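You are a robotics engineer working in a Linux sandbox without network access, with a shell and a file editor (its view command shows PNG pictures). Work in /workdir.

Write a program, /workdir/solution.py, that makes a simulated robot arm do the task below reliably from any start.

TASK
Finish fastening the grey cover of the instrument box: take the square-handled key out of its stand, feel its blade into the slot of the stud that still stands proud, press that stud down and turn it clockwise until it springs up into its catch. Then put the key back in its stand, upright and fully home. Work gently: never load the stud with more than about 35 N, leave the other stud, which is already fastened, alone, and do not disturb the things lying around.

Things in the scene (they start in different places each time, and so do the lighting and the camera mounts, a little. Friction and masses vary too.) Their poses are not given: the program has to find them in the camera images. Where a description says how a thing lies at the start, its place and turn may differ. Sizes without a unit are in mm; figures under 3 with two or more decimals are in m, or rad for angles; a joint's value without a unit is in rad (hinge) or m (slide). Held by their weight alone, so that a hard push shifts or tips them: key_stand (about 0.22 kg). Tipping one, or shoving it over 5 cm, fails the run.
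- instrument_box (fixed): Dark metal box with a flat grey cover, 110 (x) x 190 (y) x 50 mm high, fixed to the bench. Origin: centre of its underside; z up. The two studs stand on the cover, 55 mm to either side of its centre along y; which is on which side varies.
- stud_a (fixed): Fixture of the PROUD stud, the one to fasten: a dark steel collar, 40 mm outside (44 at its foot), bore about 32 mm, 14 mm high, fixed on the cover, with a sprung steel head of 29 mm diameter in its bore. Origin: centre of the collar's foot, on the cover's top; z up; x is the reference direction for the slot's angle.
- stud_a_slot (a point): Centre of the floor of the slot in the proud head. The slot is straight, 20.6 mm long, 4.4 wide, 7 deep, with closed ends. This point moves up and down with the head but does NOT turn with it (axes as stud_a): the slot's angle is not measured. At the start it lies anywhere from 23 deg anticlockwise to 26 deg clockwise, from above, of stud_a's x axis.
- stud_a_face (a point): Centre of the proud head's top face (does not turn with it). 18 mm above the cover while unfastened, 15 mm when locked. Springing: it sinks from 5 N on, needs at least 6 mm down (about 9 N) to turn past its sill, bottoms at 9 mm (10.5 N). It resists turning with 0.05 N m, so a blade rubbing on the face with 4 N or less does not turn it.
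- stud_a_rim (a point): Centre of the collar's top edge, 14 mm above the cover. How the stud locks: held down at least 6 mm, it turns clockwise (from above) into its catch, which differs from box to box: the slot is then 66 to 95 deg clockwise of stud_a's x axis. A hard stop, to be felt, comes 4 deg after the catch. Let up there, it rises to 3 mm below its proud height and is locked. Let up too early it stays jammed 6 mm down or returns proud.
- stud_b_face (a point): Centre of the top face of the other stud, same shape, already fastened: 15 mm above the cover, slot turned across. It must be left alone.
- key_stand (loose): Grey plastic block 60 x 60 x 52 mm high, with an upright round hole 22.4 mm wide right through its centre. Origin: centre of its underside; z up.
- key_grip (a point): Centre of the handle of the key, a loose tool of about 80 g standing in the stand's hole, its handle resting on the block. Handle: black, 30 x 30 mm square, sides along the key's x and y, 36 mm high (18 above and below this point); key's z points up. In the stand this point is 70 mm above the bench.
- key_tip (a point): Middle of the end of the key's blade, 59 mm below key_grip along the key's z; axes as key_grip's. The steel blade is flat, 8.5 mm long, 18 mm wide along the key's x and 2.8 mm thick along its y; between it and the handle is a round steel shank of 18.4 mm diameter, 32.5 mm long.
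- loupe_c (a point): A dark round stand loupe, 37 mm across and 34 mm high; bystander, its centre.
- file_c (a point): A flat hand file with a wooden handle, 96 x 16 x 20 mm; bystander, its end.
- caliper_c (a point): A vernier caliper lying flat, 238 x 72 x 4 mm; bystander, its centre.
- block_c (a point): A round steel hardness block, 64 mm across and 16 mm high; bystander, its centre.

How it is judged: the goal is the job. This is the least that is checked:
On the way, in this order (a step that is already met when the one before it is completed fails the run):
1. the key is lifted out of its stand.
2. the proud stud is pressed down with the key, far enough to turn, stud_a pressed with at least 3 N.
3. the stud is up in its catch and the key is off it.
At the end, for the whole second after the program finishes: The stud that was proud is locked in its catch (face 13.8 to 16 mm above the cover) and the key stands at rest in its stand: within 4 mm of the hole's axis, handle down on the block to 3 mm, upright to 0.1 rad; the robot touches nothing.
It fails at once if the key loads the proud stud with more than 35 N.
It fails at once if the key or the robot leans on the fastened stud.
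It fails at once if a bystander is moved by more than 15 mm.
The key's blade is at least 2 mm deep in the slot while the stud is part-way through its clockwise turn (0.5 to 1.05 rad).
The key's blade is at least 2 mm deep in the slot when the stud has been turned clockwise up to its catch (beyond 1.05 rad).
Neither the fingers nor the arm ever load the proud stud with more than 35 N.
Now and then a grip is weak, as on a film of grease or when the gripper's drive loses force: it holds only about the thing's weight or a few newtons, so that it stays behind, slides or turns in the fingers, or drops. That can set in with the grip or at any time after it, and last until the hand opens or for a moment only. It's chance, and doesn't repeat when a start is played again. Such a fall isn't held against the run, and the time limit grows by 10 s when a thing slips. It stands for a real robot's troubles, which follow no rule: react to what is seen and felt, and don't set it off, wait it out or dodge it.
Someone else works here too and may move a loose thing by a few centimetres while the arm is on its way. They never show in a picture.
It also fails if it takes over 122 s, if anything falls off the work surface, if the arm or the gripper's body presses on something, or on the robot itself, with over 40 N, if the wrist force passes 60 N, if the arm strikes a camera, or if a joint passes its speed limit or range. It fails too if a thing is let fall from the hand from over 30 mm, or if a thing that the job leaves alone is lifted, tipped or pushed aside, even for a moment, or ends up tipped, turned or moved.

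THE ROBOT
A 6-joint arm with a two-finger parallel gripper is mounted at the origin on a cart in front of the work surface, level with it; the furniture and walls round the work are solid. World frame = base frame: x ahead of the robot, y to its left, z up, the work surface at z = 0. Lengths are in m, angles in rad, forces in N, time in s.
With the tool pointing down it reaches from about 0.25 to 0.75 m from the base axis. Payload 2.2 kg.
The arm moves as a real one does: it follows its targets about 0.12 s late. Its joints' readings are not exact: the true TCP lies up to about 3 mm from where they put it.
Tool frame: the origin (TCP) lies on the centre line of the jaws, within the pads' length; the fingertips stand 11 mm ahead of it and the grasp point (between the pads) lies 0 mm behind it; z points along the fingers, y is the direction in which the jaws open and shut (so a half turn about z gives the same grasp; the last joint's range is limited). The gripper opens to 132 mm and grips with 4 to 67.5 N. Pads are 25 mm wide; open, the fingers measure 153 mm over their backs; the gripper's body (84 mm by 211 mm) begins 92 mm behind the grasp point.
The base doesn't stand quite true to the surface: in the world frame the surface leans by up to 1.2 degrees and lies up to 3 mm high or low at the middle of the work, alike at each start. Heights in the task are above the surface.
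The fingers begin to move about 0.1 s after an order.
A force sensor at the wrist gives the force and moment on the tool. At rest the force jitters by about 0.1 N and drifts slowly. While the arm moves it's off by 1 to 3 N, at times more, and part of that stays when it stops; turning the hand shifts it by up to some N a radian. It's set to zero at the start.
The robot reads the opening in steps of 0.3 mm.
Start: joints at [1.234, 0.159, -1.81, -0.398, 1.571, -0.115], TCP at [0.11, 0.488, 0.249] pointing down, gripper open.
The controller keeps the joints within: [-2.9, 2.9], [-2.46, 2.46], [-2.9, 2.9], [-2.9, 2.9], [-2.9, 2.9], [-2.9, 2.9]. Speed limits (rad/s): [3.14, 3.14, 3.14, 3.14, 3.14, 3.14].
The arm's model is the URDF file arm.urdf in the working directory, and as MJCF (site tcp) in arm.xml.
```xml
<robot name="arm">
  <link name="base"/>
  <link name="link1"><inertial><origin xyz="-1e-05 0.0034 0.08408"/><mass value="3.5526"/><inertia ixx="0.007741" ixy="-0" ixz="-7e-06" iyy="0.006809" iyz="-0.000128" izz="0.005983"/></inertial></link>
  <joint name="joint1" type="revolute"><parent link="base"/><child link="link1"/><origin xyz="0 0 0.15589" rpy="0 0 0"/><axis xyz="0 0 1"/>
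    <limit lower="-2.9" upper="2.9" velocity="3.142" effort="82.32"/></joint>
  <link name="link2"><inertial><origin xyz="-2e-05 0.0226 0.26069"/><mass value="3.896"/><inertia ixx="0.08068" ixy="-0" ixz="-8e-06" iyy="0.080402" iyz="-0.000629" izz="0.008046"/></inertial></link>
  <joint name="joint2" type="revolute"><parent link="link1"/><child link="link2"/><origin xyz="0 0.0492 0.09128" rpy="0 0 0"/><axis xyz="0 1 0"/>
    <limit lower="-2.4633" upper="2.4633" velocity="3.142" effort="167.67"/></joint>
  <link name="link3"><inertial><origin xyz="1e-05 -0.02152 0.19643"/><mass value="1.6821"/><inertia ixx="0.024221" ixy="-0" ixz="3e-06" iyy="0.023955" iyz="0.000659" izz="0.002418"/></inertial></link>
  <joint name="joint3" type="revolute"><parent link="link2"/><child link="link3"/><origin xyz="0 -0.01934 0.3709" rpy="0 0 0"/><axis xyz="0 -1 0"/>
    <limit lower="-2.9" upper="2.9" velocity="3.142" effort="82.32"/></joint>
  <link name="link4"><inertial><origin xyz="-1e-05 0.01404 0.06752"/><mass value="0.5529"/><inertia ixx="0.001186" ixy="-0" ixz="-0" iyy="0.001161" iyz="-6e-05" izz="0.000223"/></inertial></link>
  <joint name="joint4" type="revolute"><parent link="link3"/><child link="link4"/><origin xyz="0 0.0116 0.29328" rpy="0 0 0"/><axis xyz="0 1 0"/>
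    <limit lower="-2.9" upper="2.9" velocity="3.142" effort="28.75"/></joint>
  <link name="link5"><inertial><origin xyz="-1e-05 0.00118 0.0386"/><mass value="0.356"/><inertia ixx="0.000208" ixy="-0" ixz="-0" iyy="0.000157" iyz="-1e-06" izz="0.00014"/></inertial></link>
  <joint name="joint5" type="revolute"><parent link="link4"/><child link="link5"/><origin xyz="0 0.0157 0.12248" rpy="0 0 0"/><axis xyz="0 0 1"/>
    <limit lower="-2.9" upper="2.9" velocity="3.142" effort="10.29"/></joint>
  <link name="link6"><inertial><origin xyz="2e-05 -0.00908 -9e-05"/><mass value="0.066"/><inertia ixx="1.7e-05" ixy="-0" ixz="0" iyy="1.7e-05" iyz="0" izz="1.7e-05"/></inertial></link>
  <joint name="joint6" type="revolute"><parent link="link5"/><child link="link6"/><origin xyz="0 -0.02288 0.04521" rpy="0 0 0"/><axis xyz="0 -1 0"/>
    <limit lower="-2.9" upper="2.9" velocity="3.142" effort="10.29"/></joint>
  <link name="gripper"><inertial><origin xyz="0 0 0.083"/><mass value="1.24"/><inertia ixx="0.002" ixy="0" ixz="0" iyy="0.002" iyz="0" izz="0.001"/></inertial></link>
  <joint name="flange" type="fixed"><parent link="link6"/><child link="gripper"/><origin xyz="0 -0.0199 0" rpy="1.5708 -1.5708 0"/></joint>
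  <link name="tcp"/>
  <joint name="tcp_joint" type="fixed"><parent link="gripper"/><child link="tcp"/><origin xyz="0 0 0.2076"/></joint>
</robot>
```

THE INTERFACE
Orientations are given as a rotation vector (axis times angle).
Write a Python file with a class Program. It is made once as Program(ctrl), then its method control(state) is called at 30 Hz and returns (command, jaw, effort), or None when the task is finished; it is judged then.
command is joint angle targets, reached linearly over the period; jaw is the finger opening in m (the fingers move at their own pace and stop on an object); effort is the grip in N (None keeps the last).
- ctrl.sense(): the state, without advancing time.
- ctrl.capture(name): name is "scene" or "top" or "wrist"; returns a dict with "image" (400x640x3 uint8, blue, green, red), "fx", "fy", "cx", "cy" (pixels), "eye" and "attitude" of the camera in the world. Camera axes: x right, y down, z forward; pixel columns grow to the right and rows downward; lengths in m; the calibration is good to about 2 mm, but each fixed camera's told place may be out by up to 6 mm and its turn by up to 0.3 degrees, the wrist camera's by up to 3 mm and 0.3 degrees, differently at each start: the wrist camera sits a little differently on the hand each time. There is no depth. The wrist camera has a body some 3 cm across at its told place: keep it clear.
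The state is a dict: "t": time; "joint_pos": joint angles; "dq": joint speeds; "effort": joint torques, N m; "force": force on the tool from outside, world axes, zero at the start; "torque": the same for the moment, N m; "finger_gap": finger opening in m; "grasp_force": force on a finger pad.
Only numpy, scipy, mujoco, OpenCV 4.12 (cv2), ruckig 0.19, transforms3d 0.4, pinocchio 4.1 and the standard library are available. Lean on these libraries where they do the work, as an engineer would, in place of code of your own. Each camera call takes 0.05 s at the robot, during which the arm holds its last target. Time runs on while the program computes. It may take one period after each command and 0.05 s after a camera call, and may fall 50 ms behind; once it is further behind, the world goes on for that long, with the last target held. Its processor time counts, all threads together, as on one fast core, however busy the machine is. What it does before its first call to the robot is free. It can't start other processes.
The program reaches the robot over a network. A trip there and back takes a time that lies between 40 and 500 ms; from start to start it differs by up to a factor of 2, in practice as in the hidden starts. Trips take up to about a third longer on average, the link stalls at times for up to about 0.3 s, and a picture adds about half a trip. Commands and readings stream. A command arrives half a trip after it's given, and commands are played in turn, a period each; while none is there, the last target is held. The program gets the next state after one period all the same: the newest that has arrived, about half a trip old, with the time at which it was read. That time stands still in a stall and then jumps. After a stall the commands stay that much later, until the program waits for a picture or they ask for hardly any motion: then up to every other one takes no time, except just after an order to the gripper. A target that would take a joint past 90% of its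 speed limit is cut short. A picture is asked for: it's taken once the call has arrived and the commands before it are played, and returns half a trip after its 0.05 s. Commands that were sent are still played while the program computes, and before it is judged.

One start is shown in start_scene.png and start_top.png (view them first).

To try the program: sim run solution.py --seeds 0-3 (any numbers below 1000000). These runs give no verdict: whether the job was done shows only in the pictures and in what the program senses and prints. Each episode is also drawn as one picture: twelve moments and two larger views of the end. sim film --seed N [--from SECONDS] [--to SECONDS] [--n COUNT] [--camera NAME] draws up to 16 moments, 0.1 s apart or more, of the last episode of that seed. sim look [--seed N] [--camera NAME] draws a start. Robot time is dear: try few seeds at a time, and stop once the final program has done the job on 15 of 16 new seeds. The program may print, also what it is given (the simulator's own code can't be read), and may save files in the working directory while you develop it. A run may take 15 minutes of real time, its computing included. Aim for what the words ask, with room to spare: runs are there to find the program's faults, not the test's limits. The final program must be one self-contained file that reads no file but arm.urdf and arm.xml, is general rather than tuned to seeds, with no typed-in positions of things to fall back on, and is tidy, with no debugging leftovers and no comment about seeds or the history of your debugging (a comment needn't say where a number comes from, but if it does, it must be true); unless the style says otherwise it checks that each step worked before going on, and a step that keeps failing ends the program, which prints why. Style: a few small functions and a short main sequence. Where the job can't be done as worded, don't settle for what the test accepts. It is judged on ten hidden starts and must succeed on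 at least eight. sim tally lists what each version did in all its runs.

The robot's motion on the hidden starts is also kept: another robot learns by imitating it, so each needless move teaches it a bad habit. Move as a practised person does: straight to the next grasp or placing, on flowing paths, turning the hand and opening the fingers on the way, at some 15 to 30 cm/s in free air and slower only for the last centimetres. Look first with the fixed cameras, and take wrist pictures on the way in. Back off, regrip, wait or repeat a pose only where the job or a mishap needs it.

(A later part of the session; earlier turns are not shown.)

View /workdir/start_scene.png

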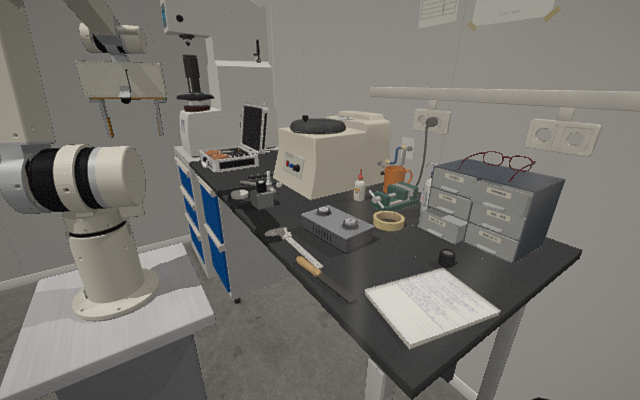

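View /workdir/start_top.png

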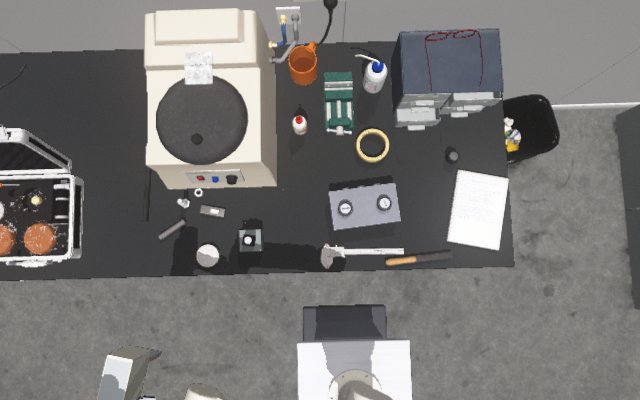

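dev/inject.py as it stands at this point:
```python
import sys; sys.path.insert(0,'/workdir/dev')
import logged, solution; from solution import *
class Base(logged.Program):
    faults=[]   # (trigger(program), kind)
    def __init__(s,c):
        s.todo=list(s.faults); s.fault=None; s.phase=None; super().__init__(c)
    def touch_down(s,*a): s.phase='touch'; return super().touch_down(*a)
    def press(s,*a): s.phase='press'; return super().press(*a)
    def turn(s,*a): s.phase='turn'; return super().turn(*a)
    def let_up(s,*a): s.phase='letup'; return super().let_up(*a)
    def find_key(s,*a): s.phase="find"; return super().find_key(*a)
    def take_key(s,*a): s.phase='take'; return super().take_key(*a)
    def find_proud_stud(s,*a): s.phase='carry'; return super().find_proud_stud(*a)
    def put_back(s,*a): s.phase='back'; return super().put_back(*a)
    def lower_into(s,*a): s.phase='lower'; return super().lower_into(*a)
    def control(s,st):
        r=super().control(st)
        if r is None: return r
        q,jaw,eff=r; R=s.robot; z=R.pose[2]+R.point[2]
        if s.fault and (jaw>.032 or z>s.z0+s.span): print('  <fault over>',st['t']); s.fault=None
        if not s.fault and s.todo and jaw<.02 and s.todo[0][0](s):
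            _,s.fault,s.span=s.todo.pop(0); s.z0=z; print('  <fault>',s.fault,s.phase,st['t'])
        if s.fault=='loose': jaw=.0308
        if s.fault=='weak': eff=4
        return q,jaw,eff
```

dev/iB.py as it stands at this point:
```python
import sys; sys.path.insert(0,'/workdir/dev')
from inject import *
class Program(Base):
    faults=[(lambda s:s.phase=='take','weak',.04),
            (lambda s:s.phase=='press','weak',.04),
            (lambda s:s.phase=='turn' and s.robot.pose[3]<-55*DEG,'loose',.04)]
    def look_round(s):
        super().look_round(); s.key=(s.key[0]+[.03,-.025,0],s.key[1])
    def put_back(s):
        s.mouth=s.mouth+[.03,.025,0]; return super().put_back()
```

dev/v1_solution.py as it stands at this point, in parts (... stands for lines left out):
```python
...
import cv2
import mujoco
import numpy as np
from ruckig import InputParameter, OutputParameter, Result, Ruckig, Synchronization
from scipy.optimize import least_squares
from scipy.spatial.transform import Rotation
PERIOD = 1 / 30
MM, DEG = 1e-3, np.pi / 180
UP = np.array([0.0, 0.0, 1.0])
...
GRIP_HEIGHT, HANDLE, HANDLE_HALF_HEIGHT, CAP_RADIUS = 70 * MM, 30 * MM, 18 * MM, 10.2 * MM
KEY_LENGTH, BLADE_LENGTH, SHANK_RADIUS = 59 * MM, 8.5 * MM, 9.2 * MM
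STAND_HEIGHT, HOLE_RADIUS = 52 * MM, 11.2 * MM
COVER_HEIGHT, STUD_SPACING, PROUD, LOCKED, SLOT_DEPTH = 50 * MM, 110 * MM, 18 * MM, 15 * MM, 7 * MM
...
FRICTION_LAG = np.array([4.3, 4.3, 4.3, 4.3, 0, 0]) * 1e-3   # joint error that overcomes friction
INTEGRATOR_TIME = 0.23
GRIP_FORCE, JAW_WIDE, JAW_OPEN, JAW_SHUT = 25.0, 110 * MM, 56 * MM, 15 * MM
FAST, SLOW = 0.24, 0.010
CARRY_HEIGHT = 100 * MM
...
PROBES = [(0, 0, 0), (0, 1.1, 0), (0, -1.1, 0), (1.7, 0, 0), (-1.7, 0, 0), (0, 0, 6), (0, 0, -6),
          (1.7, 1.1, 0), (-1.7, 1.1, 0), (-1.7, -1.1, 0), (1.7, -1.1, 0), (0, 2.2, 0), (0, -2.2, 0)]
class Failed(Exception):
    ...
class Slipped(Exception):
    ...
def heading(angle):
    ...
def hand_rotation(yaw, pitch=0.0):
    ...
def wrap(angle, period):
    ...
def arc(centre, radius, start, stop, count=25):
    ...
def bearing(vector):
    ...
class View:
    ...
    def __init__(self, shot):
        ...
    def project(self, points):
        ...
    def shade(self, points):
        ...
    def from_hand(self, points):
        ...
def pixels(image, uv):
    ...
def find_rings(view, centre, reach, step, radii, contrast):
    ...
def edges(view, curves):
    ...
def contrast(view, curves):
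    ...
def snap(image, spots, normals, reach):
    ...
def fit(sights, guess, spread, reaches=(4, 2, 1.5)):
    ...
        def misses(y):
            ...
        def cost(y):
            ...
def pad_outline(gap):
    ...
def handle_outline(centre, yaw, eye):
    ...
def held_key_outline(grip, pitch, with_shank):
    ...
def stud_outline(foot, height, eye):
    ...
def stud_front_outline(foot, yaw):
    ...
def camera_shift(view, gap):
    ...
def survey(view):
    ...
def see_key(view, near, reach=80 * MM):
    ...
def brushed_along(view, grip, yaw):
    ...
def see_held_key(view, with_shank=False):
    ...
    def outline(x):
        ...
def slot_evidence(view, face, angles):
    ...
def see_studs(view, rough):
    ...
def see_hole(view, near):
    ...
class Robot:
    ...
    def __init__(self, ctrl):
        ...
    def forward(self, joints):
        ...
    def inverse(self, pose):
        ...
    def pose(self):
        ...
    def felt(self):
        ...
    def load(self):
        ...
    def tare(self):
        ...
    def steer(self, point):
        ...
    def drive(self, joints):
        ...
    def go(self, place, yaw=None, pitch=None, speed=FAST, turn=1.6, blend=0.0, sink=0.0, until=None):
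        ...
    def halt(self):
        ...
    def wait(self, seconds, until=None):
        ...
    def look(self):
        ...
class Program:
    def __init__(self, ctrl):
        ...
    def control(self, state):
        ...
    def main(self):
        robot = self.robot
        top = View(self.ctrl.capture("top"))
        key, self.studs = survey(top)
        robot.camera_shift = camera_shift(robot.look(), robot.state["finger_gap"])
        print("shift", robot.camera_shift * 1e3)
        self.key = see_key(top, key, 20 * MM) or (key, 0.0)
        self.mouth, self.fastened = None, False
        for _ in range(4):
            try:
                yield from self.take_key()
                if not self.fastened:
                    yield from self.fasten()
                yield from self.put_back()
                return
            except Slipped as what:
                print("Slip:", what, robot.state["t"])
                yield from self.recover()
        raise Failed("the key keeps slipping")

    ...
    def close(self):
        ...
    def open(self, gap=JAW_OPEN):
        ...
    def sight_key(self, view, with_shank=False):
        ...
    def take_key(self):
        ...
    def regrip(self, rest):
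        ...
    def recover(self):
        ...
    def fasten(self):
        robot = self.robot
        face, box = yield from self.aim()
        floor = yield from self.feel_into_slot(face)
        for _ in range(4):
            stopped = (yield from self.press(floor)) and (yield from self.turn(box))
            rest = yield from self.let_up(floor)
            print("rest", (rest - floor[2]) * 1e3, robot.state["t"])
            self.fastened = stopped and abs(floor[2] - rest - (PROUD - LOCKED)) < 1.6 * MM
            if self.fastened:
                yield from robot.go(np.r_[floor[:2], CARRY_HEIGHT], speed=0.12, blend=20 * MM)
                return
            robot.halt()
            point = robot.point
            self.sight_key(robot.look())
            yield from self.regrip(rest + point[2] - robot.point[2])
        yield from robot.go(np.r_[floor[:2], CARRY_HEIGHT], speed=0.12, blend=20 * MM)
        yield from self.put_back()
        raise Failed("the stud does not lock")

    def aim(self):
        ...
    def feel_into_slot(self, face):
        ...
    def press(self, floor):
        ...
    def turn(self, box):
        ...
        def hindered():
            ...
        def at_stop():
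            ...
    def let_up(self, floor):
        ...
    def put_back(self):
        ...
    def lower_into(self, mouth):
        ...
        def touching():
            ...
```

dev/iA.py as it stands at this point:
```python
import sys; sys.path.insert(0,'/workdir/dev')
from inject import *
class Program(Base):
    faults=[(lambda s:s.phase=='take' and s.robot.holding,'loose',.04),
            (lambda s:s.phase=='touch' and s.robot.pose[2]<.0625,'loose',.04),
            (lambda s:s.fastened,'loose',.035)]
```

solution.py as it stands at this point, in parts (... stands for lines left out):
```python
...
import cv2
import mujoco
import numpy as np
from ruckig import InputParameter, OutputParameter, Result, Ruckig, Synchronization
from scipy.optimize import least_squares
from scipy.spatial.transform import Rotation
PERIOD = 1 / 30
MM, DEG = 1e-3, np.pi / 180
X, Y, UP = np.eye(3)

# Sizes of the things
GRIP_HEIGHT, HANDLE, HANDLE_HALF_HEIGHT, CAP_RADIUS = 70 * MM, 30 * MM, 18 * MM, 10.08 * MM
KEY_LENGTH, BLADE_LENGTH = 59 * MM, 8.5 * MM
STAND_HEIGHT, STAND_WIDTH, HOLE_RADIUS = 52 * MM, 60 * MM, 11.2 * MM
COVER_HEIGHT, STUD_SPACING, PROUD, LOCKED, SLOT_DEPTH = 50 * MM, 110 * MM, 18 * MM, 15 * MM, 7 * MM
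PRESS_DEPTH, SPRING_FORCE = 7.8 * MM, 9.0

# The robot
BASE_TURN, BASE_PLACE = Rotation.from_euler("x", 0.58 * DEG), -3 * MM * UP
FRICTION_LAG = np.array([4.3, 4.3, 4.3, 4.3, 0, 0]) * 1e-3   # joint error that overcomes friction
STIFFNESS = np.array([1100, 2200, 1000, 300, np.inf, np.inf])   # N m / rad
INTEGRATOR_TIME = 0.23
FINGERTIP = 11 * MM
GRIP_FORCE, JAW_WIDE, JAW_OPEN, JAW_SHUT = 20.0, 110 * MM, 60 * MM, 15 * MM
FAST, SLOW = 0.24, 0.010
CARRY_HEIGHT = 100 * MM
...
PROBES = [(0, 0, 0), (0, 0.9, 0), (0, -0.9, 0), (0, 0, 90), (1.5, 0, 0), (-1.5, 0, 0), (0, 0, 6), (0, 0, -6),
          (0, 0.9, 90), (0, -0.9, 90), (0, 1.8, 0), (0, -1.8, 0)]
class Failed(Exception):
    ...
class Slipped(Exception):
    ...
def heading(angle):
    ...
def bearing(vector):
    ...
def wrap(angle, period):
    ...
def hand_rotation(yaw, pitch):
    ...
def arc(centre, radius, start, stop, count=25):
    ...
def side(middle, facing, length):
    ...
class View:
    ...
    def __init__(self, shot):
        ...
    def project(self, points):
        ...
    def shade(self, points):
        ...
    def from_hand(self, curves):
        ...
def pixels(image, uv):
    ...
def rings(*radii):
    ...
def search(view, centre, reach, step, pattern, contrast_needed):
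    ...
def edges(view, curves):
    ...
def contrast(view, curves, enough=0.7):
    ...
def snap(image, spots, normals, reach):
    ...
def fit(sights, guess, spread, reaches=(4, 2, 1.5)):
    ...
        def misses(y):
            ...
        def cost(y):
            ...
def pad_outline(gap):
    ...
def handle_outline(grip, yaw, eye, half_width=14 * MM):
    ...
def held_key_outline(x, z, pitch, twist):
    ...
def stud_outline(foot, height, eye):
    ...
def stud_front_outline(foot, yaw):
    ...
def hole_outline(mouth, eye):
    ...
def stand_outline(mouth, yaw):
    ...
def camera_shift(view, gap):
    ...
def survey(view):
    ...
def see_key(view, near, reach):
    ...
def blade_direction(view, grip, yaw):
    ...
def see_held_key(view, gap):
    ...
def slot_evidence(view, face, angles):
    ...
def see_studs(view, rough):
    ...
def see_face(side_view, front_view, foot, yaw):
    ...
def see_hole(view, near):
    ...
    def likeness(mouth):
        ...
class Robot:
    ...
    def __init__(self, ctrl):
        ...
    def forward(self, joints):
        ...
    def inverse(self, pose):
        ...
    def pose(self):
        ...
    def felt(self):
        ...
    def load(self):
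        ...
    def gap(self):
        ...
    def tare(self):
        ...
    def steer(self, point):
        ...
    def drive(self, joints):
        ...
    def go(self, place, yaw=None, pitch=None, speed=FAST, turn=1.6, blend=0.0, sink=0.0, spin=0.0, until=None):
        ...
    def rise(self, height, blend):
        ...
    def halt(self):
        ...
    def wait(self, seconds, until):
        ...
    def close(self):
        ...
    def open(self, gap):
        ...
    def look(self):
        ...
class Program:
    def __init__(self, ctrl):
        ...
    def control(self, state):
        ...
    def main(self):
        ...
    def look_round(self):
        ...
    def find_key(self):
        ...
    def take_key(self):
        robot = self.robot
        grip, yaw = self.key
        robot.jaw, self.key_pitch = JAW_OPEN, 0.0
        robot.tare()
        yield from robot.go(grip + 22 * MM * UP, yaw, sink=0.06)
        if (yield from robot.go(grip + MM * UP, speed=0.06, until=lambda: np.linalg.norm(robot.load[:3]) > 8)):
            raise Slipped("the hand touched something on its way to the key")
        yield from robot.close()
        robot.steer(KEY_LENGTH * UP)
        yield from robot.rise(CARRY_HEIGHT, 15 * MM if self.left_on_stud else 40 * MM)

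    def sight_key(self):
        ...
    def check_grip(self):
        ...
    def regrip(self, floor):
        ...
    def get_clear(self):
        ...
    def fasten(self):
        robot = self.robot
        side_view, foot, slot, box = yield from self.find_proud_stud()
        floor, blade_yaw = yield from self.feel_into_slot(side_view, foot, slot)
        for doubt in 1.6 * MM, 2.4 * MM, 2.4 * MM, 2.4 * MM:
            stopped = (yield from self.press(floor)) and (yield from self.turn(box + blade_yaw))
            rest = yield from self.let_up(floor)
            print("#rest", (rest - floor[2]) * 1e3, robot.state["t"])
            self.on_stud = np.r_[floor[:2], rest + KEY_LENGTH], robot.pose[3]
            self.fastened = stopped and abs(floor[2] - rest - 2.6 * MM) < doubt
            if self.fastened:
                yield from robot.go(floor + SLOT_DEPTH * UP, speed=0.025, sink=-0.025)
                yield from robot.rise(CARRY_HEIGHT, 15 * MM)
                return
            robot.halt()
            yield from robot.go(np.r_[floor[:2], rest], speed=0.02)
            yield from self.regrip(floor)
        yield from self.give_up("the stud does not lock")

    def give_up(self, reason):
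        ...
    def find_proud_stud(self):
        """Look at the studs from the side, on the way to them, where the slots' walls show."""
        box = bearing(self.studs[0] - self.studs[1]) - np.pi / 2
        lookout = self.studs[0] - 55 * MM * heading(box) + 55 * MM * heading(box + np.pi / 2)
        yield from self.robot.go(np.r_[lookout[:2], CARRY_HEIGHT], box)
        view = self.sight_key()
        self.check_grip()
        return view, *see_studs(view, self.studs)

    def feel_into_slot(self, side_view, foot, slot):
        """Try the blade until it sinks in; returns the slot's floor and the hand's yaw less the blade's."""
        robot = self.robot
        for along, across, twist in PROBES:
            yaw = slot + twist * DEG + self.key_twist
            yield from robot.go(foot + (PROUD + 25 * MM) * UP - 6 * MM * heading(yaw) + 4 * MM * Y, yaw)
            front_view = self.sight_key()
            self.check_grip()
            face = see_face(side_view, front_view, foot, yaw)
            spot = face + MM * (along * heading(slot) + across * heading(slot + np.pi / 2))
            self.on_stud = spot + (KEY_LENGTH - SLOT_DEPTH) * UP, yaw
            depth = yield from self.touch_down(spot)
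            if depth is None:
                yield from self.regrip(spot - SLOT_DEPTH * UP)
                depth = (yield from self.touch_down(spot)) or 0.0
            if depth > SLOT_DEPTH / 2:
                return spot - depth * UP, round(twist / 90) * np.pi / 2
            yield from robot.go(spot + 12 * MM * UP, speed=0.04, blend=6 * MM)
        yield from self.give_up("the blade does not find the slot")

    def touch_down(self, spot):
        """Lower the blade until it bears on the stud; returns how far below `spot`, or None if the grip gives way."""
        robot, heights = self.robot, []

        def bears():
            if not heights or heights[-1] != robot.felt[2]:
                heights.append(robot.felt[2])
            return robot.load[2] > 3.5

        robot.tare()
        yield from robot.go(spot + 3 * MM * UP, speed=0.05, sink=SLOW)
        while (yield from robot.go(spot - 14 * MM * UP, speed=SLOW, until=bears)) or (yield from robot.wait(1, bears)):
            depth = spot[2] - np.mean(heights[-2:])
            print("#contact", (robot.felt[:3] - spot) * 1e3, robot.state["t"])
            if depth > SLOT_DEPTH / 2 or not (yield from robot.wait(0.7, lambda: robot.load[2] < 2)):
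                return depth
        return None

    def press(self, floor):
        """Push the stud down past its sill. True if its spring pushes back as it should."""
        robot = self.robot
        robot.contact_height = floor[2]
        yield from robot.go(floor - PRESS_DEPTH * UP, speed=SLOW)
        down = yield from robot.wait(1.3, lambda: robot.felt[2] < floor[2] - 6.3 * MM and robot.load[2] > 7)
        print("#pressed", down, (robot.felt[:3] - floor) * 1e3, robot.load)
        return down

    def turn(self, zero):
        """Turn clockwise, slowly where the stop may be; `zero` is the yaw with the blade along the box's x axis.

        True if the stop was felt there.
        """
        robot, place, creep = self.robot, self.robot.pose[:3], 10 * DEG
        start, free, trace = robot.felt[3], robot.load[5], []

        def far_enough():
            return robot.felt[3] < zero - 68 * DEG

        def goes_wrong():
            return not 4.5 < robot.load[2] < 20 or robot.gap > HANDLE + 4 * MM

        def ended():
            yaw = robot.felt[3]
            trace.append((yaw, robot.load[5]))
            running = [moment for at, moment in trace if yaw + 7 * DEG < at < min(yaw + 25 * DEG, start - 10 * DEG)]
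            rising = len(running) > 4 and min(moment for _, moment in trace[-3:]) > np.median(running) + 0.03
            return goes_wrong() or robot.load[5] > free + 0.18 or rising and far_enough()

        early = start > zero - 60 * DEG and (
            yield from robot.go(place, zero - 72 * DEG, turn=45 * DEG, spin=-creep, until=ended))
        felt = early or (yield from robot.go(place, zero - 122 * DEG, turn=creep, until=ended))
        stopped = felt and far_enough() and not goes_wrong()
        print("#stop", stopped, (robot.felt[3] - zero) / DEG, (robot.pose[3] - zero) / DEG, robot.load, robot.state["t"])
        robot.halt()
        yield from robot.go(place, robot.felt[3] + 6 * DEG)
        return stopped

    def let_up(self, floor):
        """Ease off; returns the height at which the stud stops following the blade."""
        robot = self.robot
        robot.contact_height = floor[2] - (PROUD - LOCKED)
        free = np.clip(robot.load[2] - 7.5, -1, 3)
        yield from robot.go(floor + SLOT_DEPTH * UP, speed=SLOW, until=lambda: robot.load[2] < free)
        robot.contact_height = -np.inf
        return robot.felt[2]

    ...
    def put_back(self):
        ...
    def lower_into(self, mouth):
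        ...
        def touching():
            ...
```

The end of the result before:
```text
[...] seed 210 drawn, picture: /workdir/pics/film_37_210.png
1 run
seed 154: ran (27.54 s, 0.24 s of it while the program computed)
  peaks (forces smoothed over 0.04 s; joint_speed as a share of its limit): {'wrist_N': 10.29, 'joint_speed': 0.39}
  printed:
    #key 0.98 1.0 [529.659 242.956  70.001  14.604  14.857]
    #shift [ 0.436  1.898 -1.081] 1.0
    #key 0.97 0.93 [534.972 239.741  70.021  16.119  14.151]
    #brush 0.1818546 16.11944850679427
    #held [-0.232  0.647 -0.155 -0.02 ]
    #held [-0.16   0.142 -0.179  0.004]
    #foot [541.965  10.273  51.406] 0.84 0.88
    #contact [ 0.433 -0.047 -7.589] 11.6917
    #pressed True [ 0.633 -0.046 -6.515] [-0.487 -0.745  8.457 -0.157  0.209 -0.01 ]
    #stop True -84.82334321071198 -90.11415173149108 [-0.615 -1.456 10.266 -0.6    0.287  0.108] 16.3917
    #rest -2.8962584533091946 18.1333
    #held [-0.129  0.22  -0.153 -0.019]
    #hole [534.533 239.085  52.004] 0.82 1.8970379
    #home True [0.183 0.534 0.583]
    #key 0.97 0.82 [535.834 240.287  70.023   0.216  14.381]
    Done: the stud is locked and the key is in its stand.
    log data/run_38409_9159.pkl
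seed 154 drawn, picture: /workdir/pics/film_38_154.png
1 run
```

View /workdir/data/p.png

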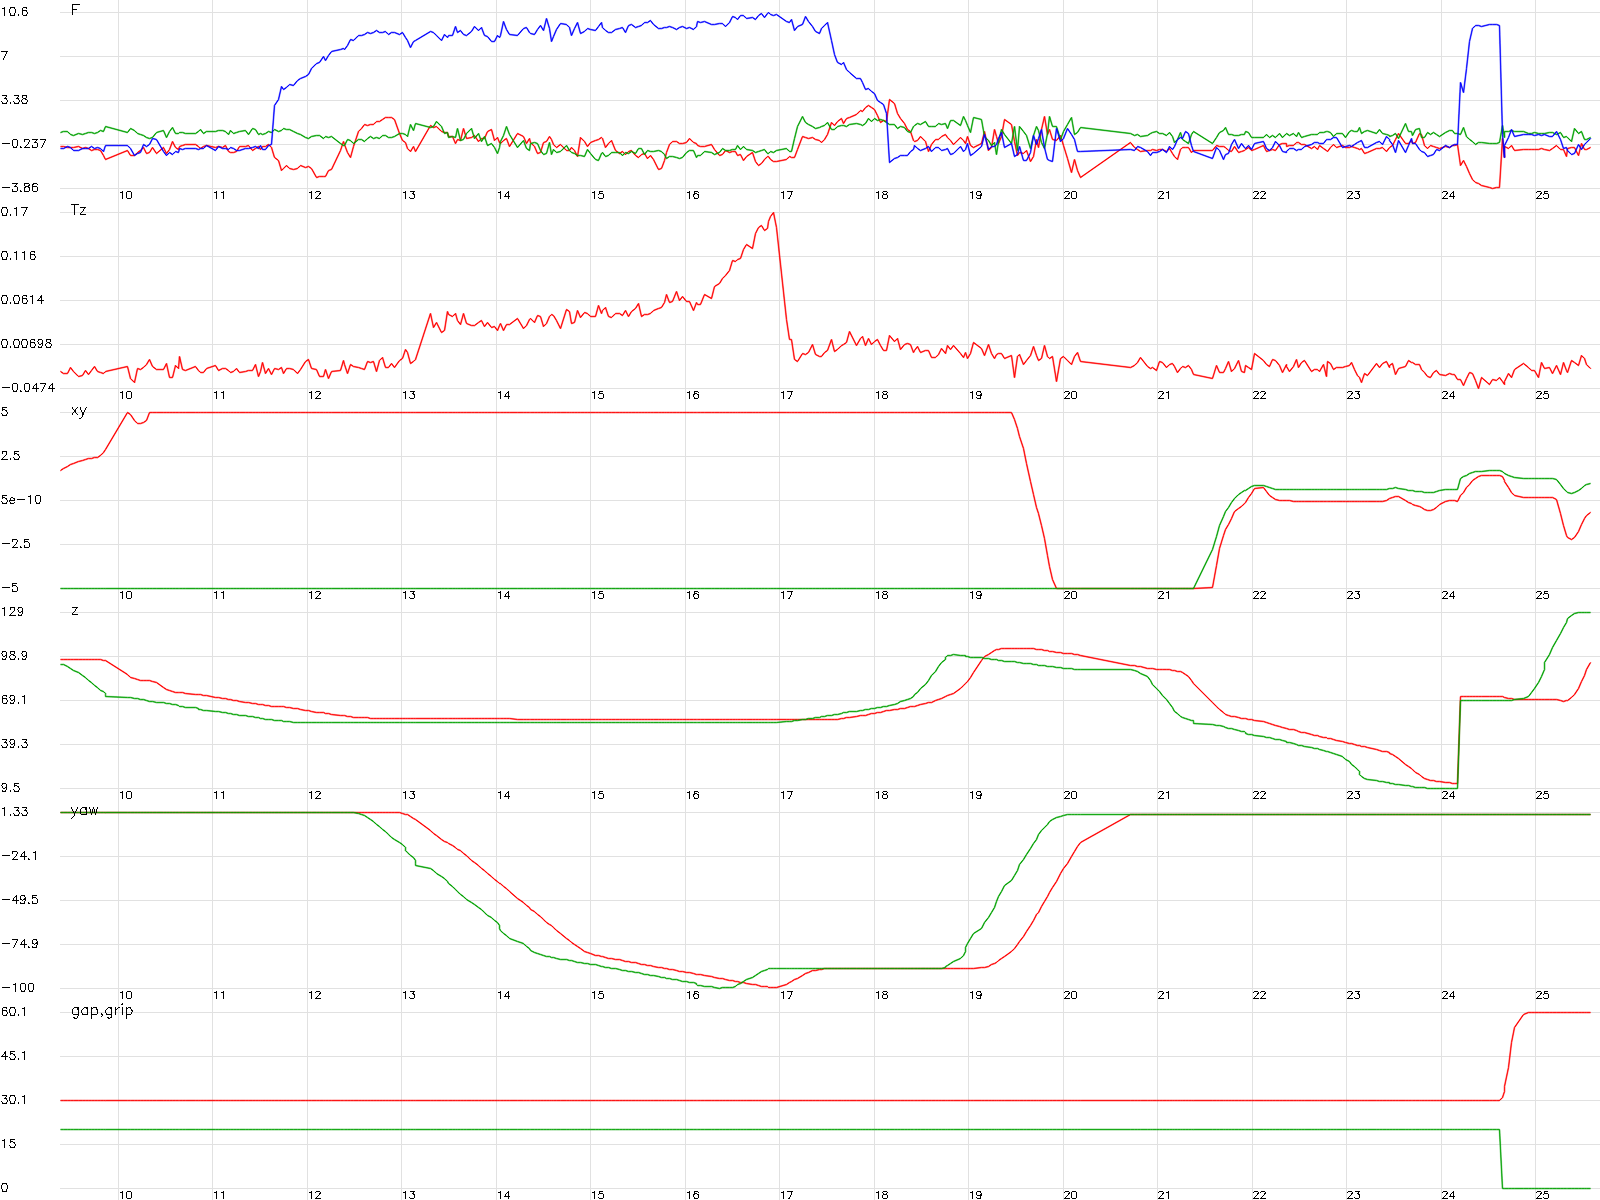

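```bash
cd /workdir; python3 - <<'E'
s=open('/workdir/solution.py').read()
def rep(a,b):
    global s
    assert s.count(a)==1,(a,s.count(a)); s=s.replace(a,b)
rep("        robot.tare()\n        yield from robot.go(spot + 3","        yield from robot.go(spot + 3")
rep("            self.check_grip()\n            face =","            self.check_grip()\n            robot.tare()\n            face =")
rep("PRESS_DEPTH, SPRING_FORCE = 7.8 * MM, 9.0","PRESS_DEPTH, STROKE, SPRING_FORCE = 7.8 * MM, 9 * MM, 9.0")
rep('''        for doubt in 1.6 * MM, 2.4 * MM, 2.4 * MM, 2.4 * MM:
''','''        for _ in range(4):
''')
rep("abs(floor[2] - rest - 2.6 * MM) < doubt","abs(floor[2] - rest - (PROUD - LOCKED)) < 1.6 * MM")
rep("            yield from self.regrip(floor)\n","            yield from self.regrip(floor)\n            floor = yield from self.sound(floor)\n")
rep('''    def press(self''','''    def sound(self, floor):
        """The slot's floor for a fresh hold of the key, from where the stud bottoms."""
        robot = self.robot
        robot.contact_height = floor[2]

        def bottomed():
            return robot.load[2] > SPRING_FORCE + 3

        felt = ((yield from robot.go(floor - (STROKE - 2 * MM) * UP, speed=SLOW, sink=0.003, until=bottomed))
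                or (yield from robot.go(floor - (STROKE + 6 * MM) * UP, speed=0.003, until=bottomed)))
        print("#sound", felt, (robot.felt[2] + STROKE - floor[2]) * 1e3)
        return np.r_[floor[:2], robot.felt[2] + STROKE] if felt else floor

    def press(self''')
rep("robot.felt[2] < floor[2] - 6.3 * MM and robot.load[2] > 7)","robot.felt[2] < floor[2] - 6.3 * MM and 7 < robot.load[2] < 15)")
rep("np.clip(robot.load[2] - 7.5, -1, 3)","np.clip(robot.load[2] - 8.3, -1, 2)")
rep("self.robot.pose[:3], 10 * DEG","self.robot.pose[:3], 8 * DEG")
rep("zero - 72 * DEG, turn=45","zero - 70 * DEG, turn=45")
open('/workdir/solution.py','w').write(s)
E
cat > dev/iC.py <<'E'
import sys; sys.path.insert(0,'/workdir/dev')
from inject import *
real=solution.blade_direction
solution.blade_direction=lambda v,g,y: wrap(real(v,g,y)+np.pi/2,np.pi) if not Program.once.append(1) and len(Program.once)==1 else y
class Program(Base):
    once=[]
    faults=[(lambda s:s.phase=='take' and s.robot.holding,'loose',.016)]
E
sim run dev/iA.py --seeds 210 > data/oA.txt; sim run dev/iB.py --seeds 212 > data/oB.txt;  sim run dev/iC.py --seeds 211 > data/oC.txt; cat data/o[ABC].txt | grep -v '#loose\|#stud\|#slots' | cut -c1-150
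```

```text
seed 210: ran (39.73 s, 0.29 s of it while the program computed)
  peaks (forces smoothed over 0.04 s; joint_speed as a share of its limit): {'wrist_N': 10.97, 'joint_speed': 0.26}
  printed:
    #key 0.96 1.0 [406.875 138.305  70.001  25.673  15.346]
    #shift [ 1.706 -0.842 -1.225] 1.0
    #key 0.97 1.0 [406.49  148.009  70.021  25.364  14.236]
    #brush 0.11287144 25.364339795107245
      <fault> loose take 4.6333
      <fault over> 5.1333
    Slip: the key has left the fingers 5.5083
    #key 0.97 1.0 [405.984 148.438  70.021  25.534  14.217]
    #brush 0.13932085 25.534228607933738
    #held [-0.474  1.406 -0.115 -0.02 ]
    #held [-0.63   1.774 -0.139  0.003]
    #foot [ 568.118 -106.966   50.737] 0.94 0.96
      <fault> loose touch 13.85
    Taking a fresh hold of the key. 15.6667
      <fault over> 15.6667
    #key 0.97 0.76 [ 567.854 -106.867  118.773    7.846   14.289]
    #held [-0.132 -0.725 -0.151 -0.005]
    #contact [ 0.355 -0.067 -7.558] 19.8083
    #pressed True [ 0.551 -0.007 -6.482] [ 0.107 -1.569  8.434 -0.463 -0.06  -0.002]
    #stop True -84.52398021745313 -88.01541912695164 [-2.376 -2.723  9.673 -1.027  0.61   0.054] 24.6583
    #rest -2.593847793301893 26.4
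      <fault> loose letup 26.4
      <fault over> 27.05
    Slip: the key has left the fingers 27.5167
    #key 0.96 0.88 [ 568.276 -106.911  117.608   15.238   14.098]
    #held [-0.882  0.875 -0.057 -0.012]
    #hole [406.32  148.033  52.002] 1.0 1.8647549
    #home True [ 0.249  0.58  -0.298]
    #key 0.96 0.87 [407.52  149.031  70.022   0.291  14.221]
    Done: the stud is locked and the key is in its stand.
    log data/run_37557_8178.pkl
seed 210 drawn, picture: /workdir/pics/film_39_210.png
1 run
seed 212: ran (25.58 s, 0.44 s of it while the program computed)
  peaks (forces smoothed over 0.04 s; joint_speed as a share of its limit): {'wrist_N': 7.67, 'joint_speed': 0.42}
  printed:
    #key 0.99 0.85 [393.8   195.352  70.    -35.394  15.209]
    #shift [ 3.067  2.376 -0.189] 0.9901960784313726
    #key 0.95 0.76 [390.01  194.166  70.014 -34.211  14.314]
    #brush 0.24547446 -34.21081217834611
      <fault> weak take 4.0167
      <fault over> 5.4083
    #held [-0.364  1.718 -0.132  0.008]
    #held [-0.264  1.636 -0.076 -0.005]
    #foot [ 583.539 -162.286   50.309] 0.73 0.98
    #contact [ 0.824 -0.353 -7.584] 12.475
      <fault> weak press 12.475
    #pressed True [-0.192  0.073 -6.605] [ 0.529  0.035  8.09  -0.141 -0.125 -0.01 ]
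    #stop False -53.067378222559995 -68.60611043239606 [ 1.414  1.212  3.806  0.324 -0.545  0.049] 14.4167
    #rest -9.66878409031382 15.8417
    Taking a fresh hold of the key. 16.1167
      <fault over> 16.1167
    #key 0.39 0.52 [ 604.212 -171.78   117.712  -17.057   13.599]
    Slip: the fingers do not get a firm hold of the handle 21.7083
    #key 0.75 0.37 [ 594.105 -164.736  110.091   27.867   15.003]
    #key 0.9 0.32 [ 640.602 -232.437  110.07    16.673   13.085]
    Stopped: the key stands neither in its stand nor in the stud; it has fallen
    log data/run_37318_7783.pkl
seed 212 drawn, picture: /workdir/pics/film_40_212.png
1 run
seed 211: ran (49.62 s, 0.6 s of it while the program computed)
  peaks (forces smoothed over 0.04 s; joint_speed as a share of its limit): {'wrist_N': 9.58, 'joint_speed': 0.52}
  printed:
    #key 0.99 1.0 [393.989 264.257  70.    -38.218  14.792]
    #shift [-0.824  1.337 -0.715] 0.9215686274509803
    #key 0.96 0.99 [394.725 265.13   70.02  -38.748  14.266]
    #brush 0.15590575 -38.748209103258255
      <fault> loose take 5.4
      <fault over> 5.675
    #held [ 0.499 16.463 -0.152  0.015]
    Slip: the key has shifted in the fingers 8.0417
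    #held [ 0.602 16.149 -0.15   0.005]
    #hole [394.357 264.779  51.991] 0.84 1.8295817
    #home True [ 0.179  0.502 -0.618]
    #key 0.95 0.86 [395.004 265.528  70.022  -0.029  14.221]
    #key 0.96 0.96 [394.982 265.461  70.044  -0.302  14.095]
    #held [-0.203  1.903 -0.106 -0.005]
    #held [-0.153  1.842 -0.086  0.019]
    #foot [550.497 -41.124  49.972] 0.96 0.96
    #contact [ 0.191 -0.065 -0.293] 22.8917
    #held [-0.204  1.922 -0.132  0.005]
    #foot [550.407 -40.93   50.565] 0.95 0.96
    #contact [ 0.753 -0.437 -1.012] 26.2333
    #held [-0.193  1.893 -0.126  0.004]
    #foot [550.477 -40.934  50.499] 0.96 0.96
    #contact [ 0.291 -0.257 -0.878] 29.6083
    #held [-0.163  1.606 -0.093  0.001]
    #foot [550.203 -40.605  50.934] 0.96 0.96
    #contact [ 0.386  0.282 -8.016] 34.775
    #pressed True [-0.175  0.422 -6.625] [ 1.514 -0.314  7.992 -0.252 -0.373  0.006]
    #stop True -82.93703199662481 -86.75008944087394 [ 3.757  1.486  9.042  0.42  -1.173  0.095] 38.8417
    #rest -2.814730286792529 40.475
    #held [-0.04   1.588 -0.041 -0.005]
    #hole [394.402 264.909  51.99 ] 0.94 1.7674156
    #home True [ 0.034  0.621 -0.628]
    #key 0.95 0.81 [394.995 265.751  70.023   0.099  14.127]
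    Done: the stud is locked and the key is in its stand.
    log data/run_38981_8920.pkl
seed 211 drawn, picture: /workdir/pics/film_41_211.png
1 run
```

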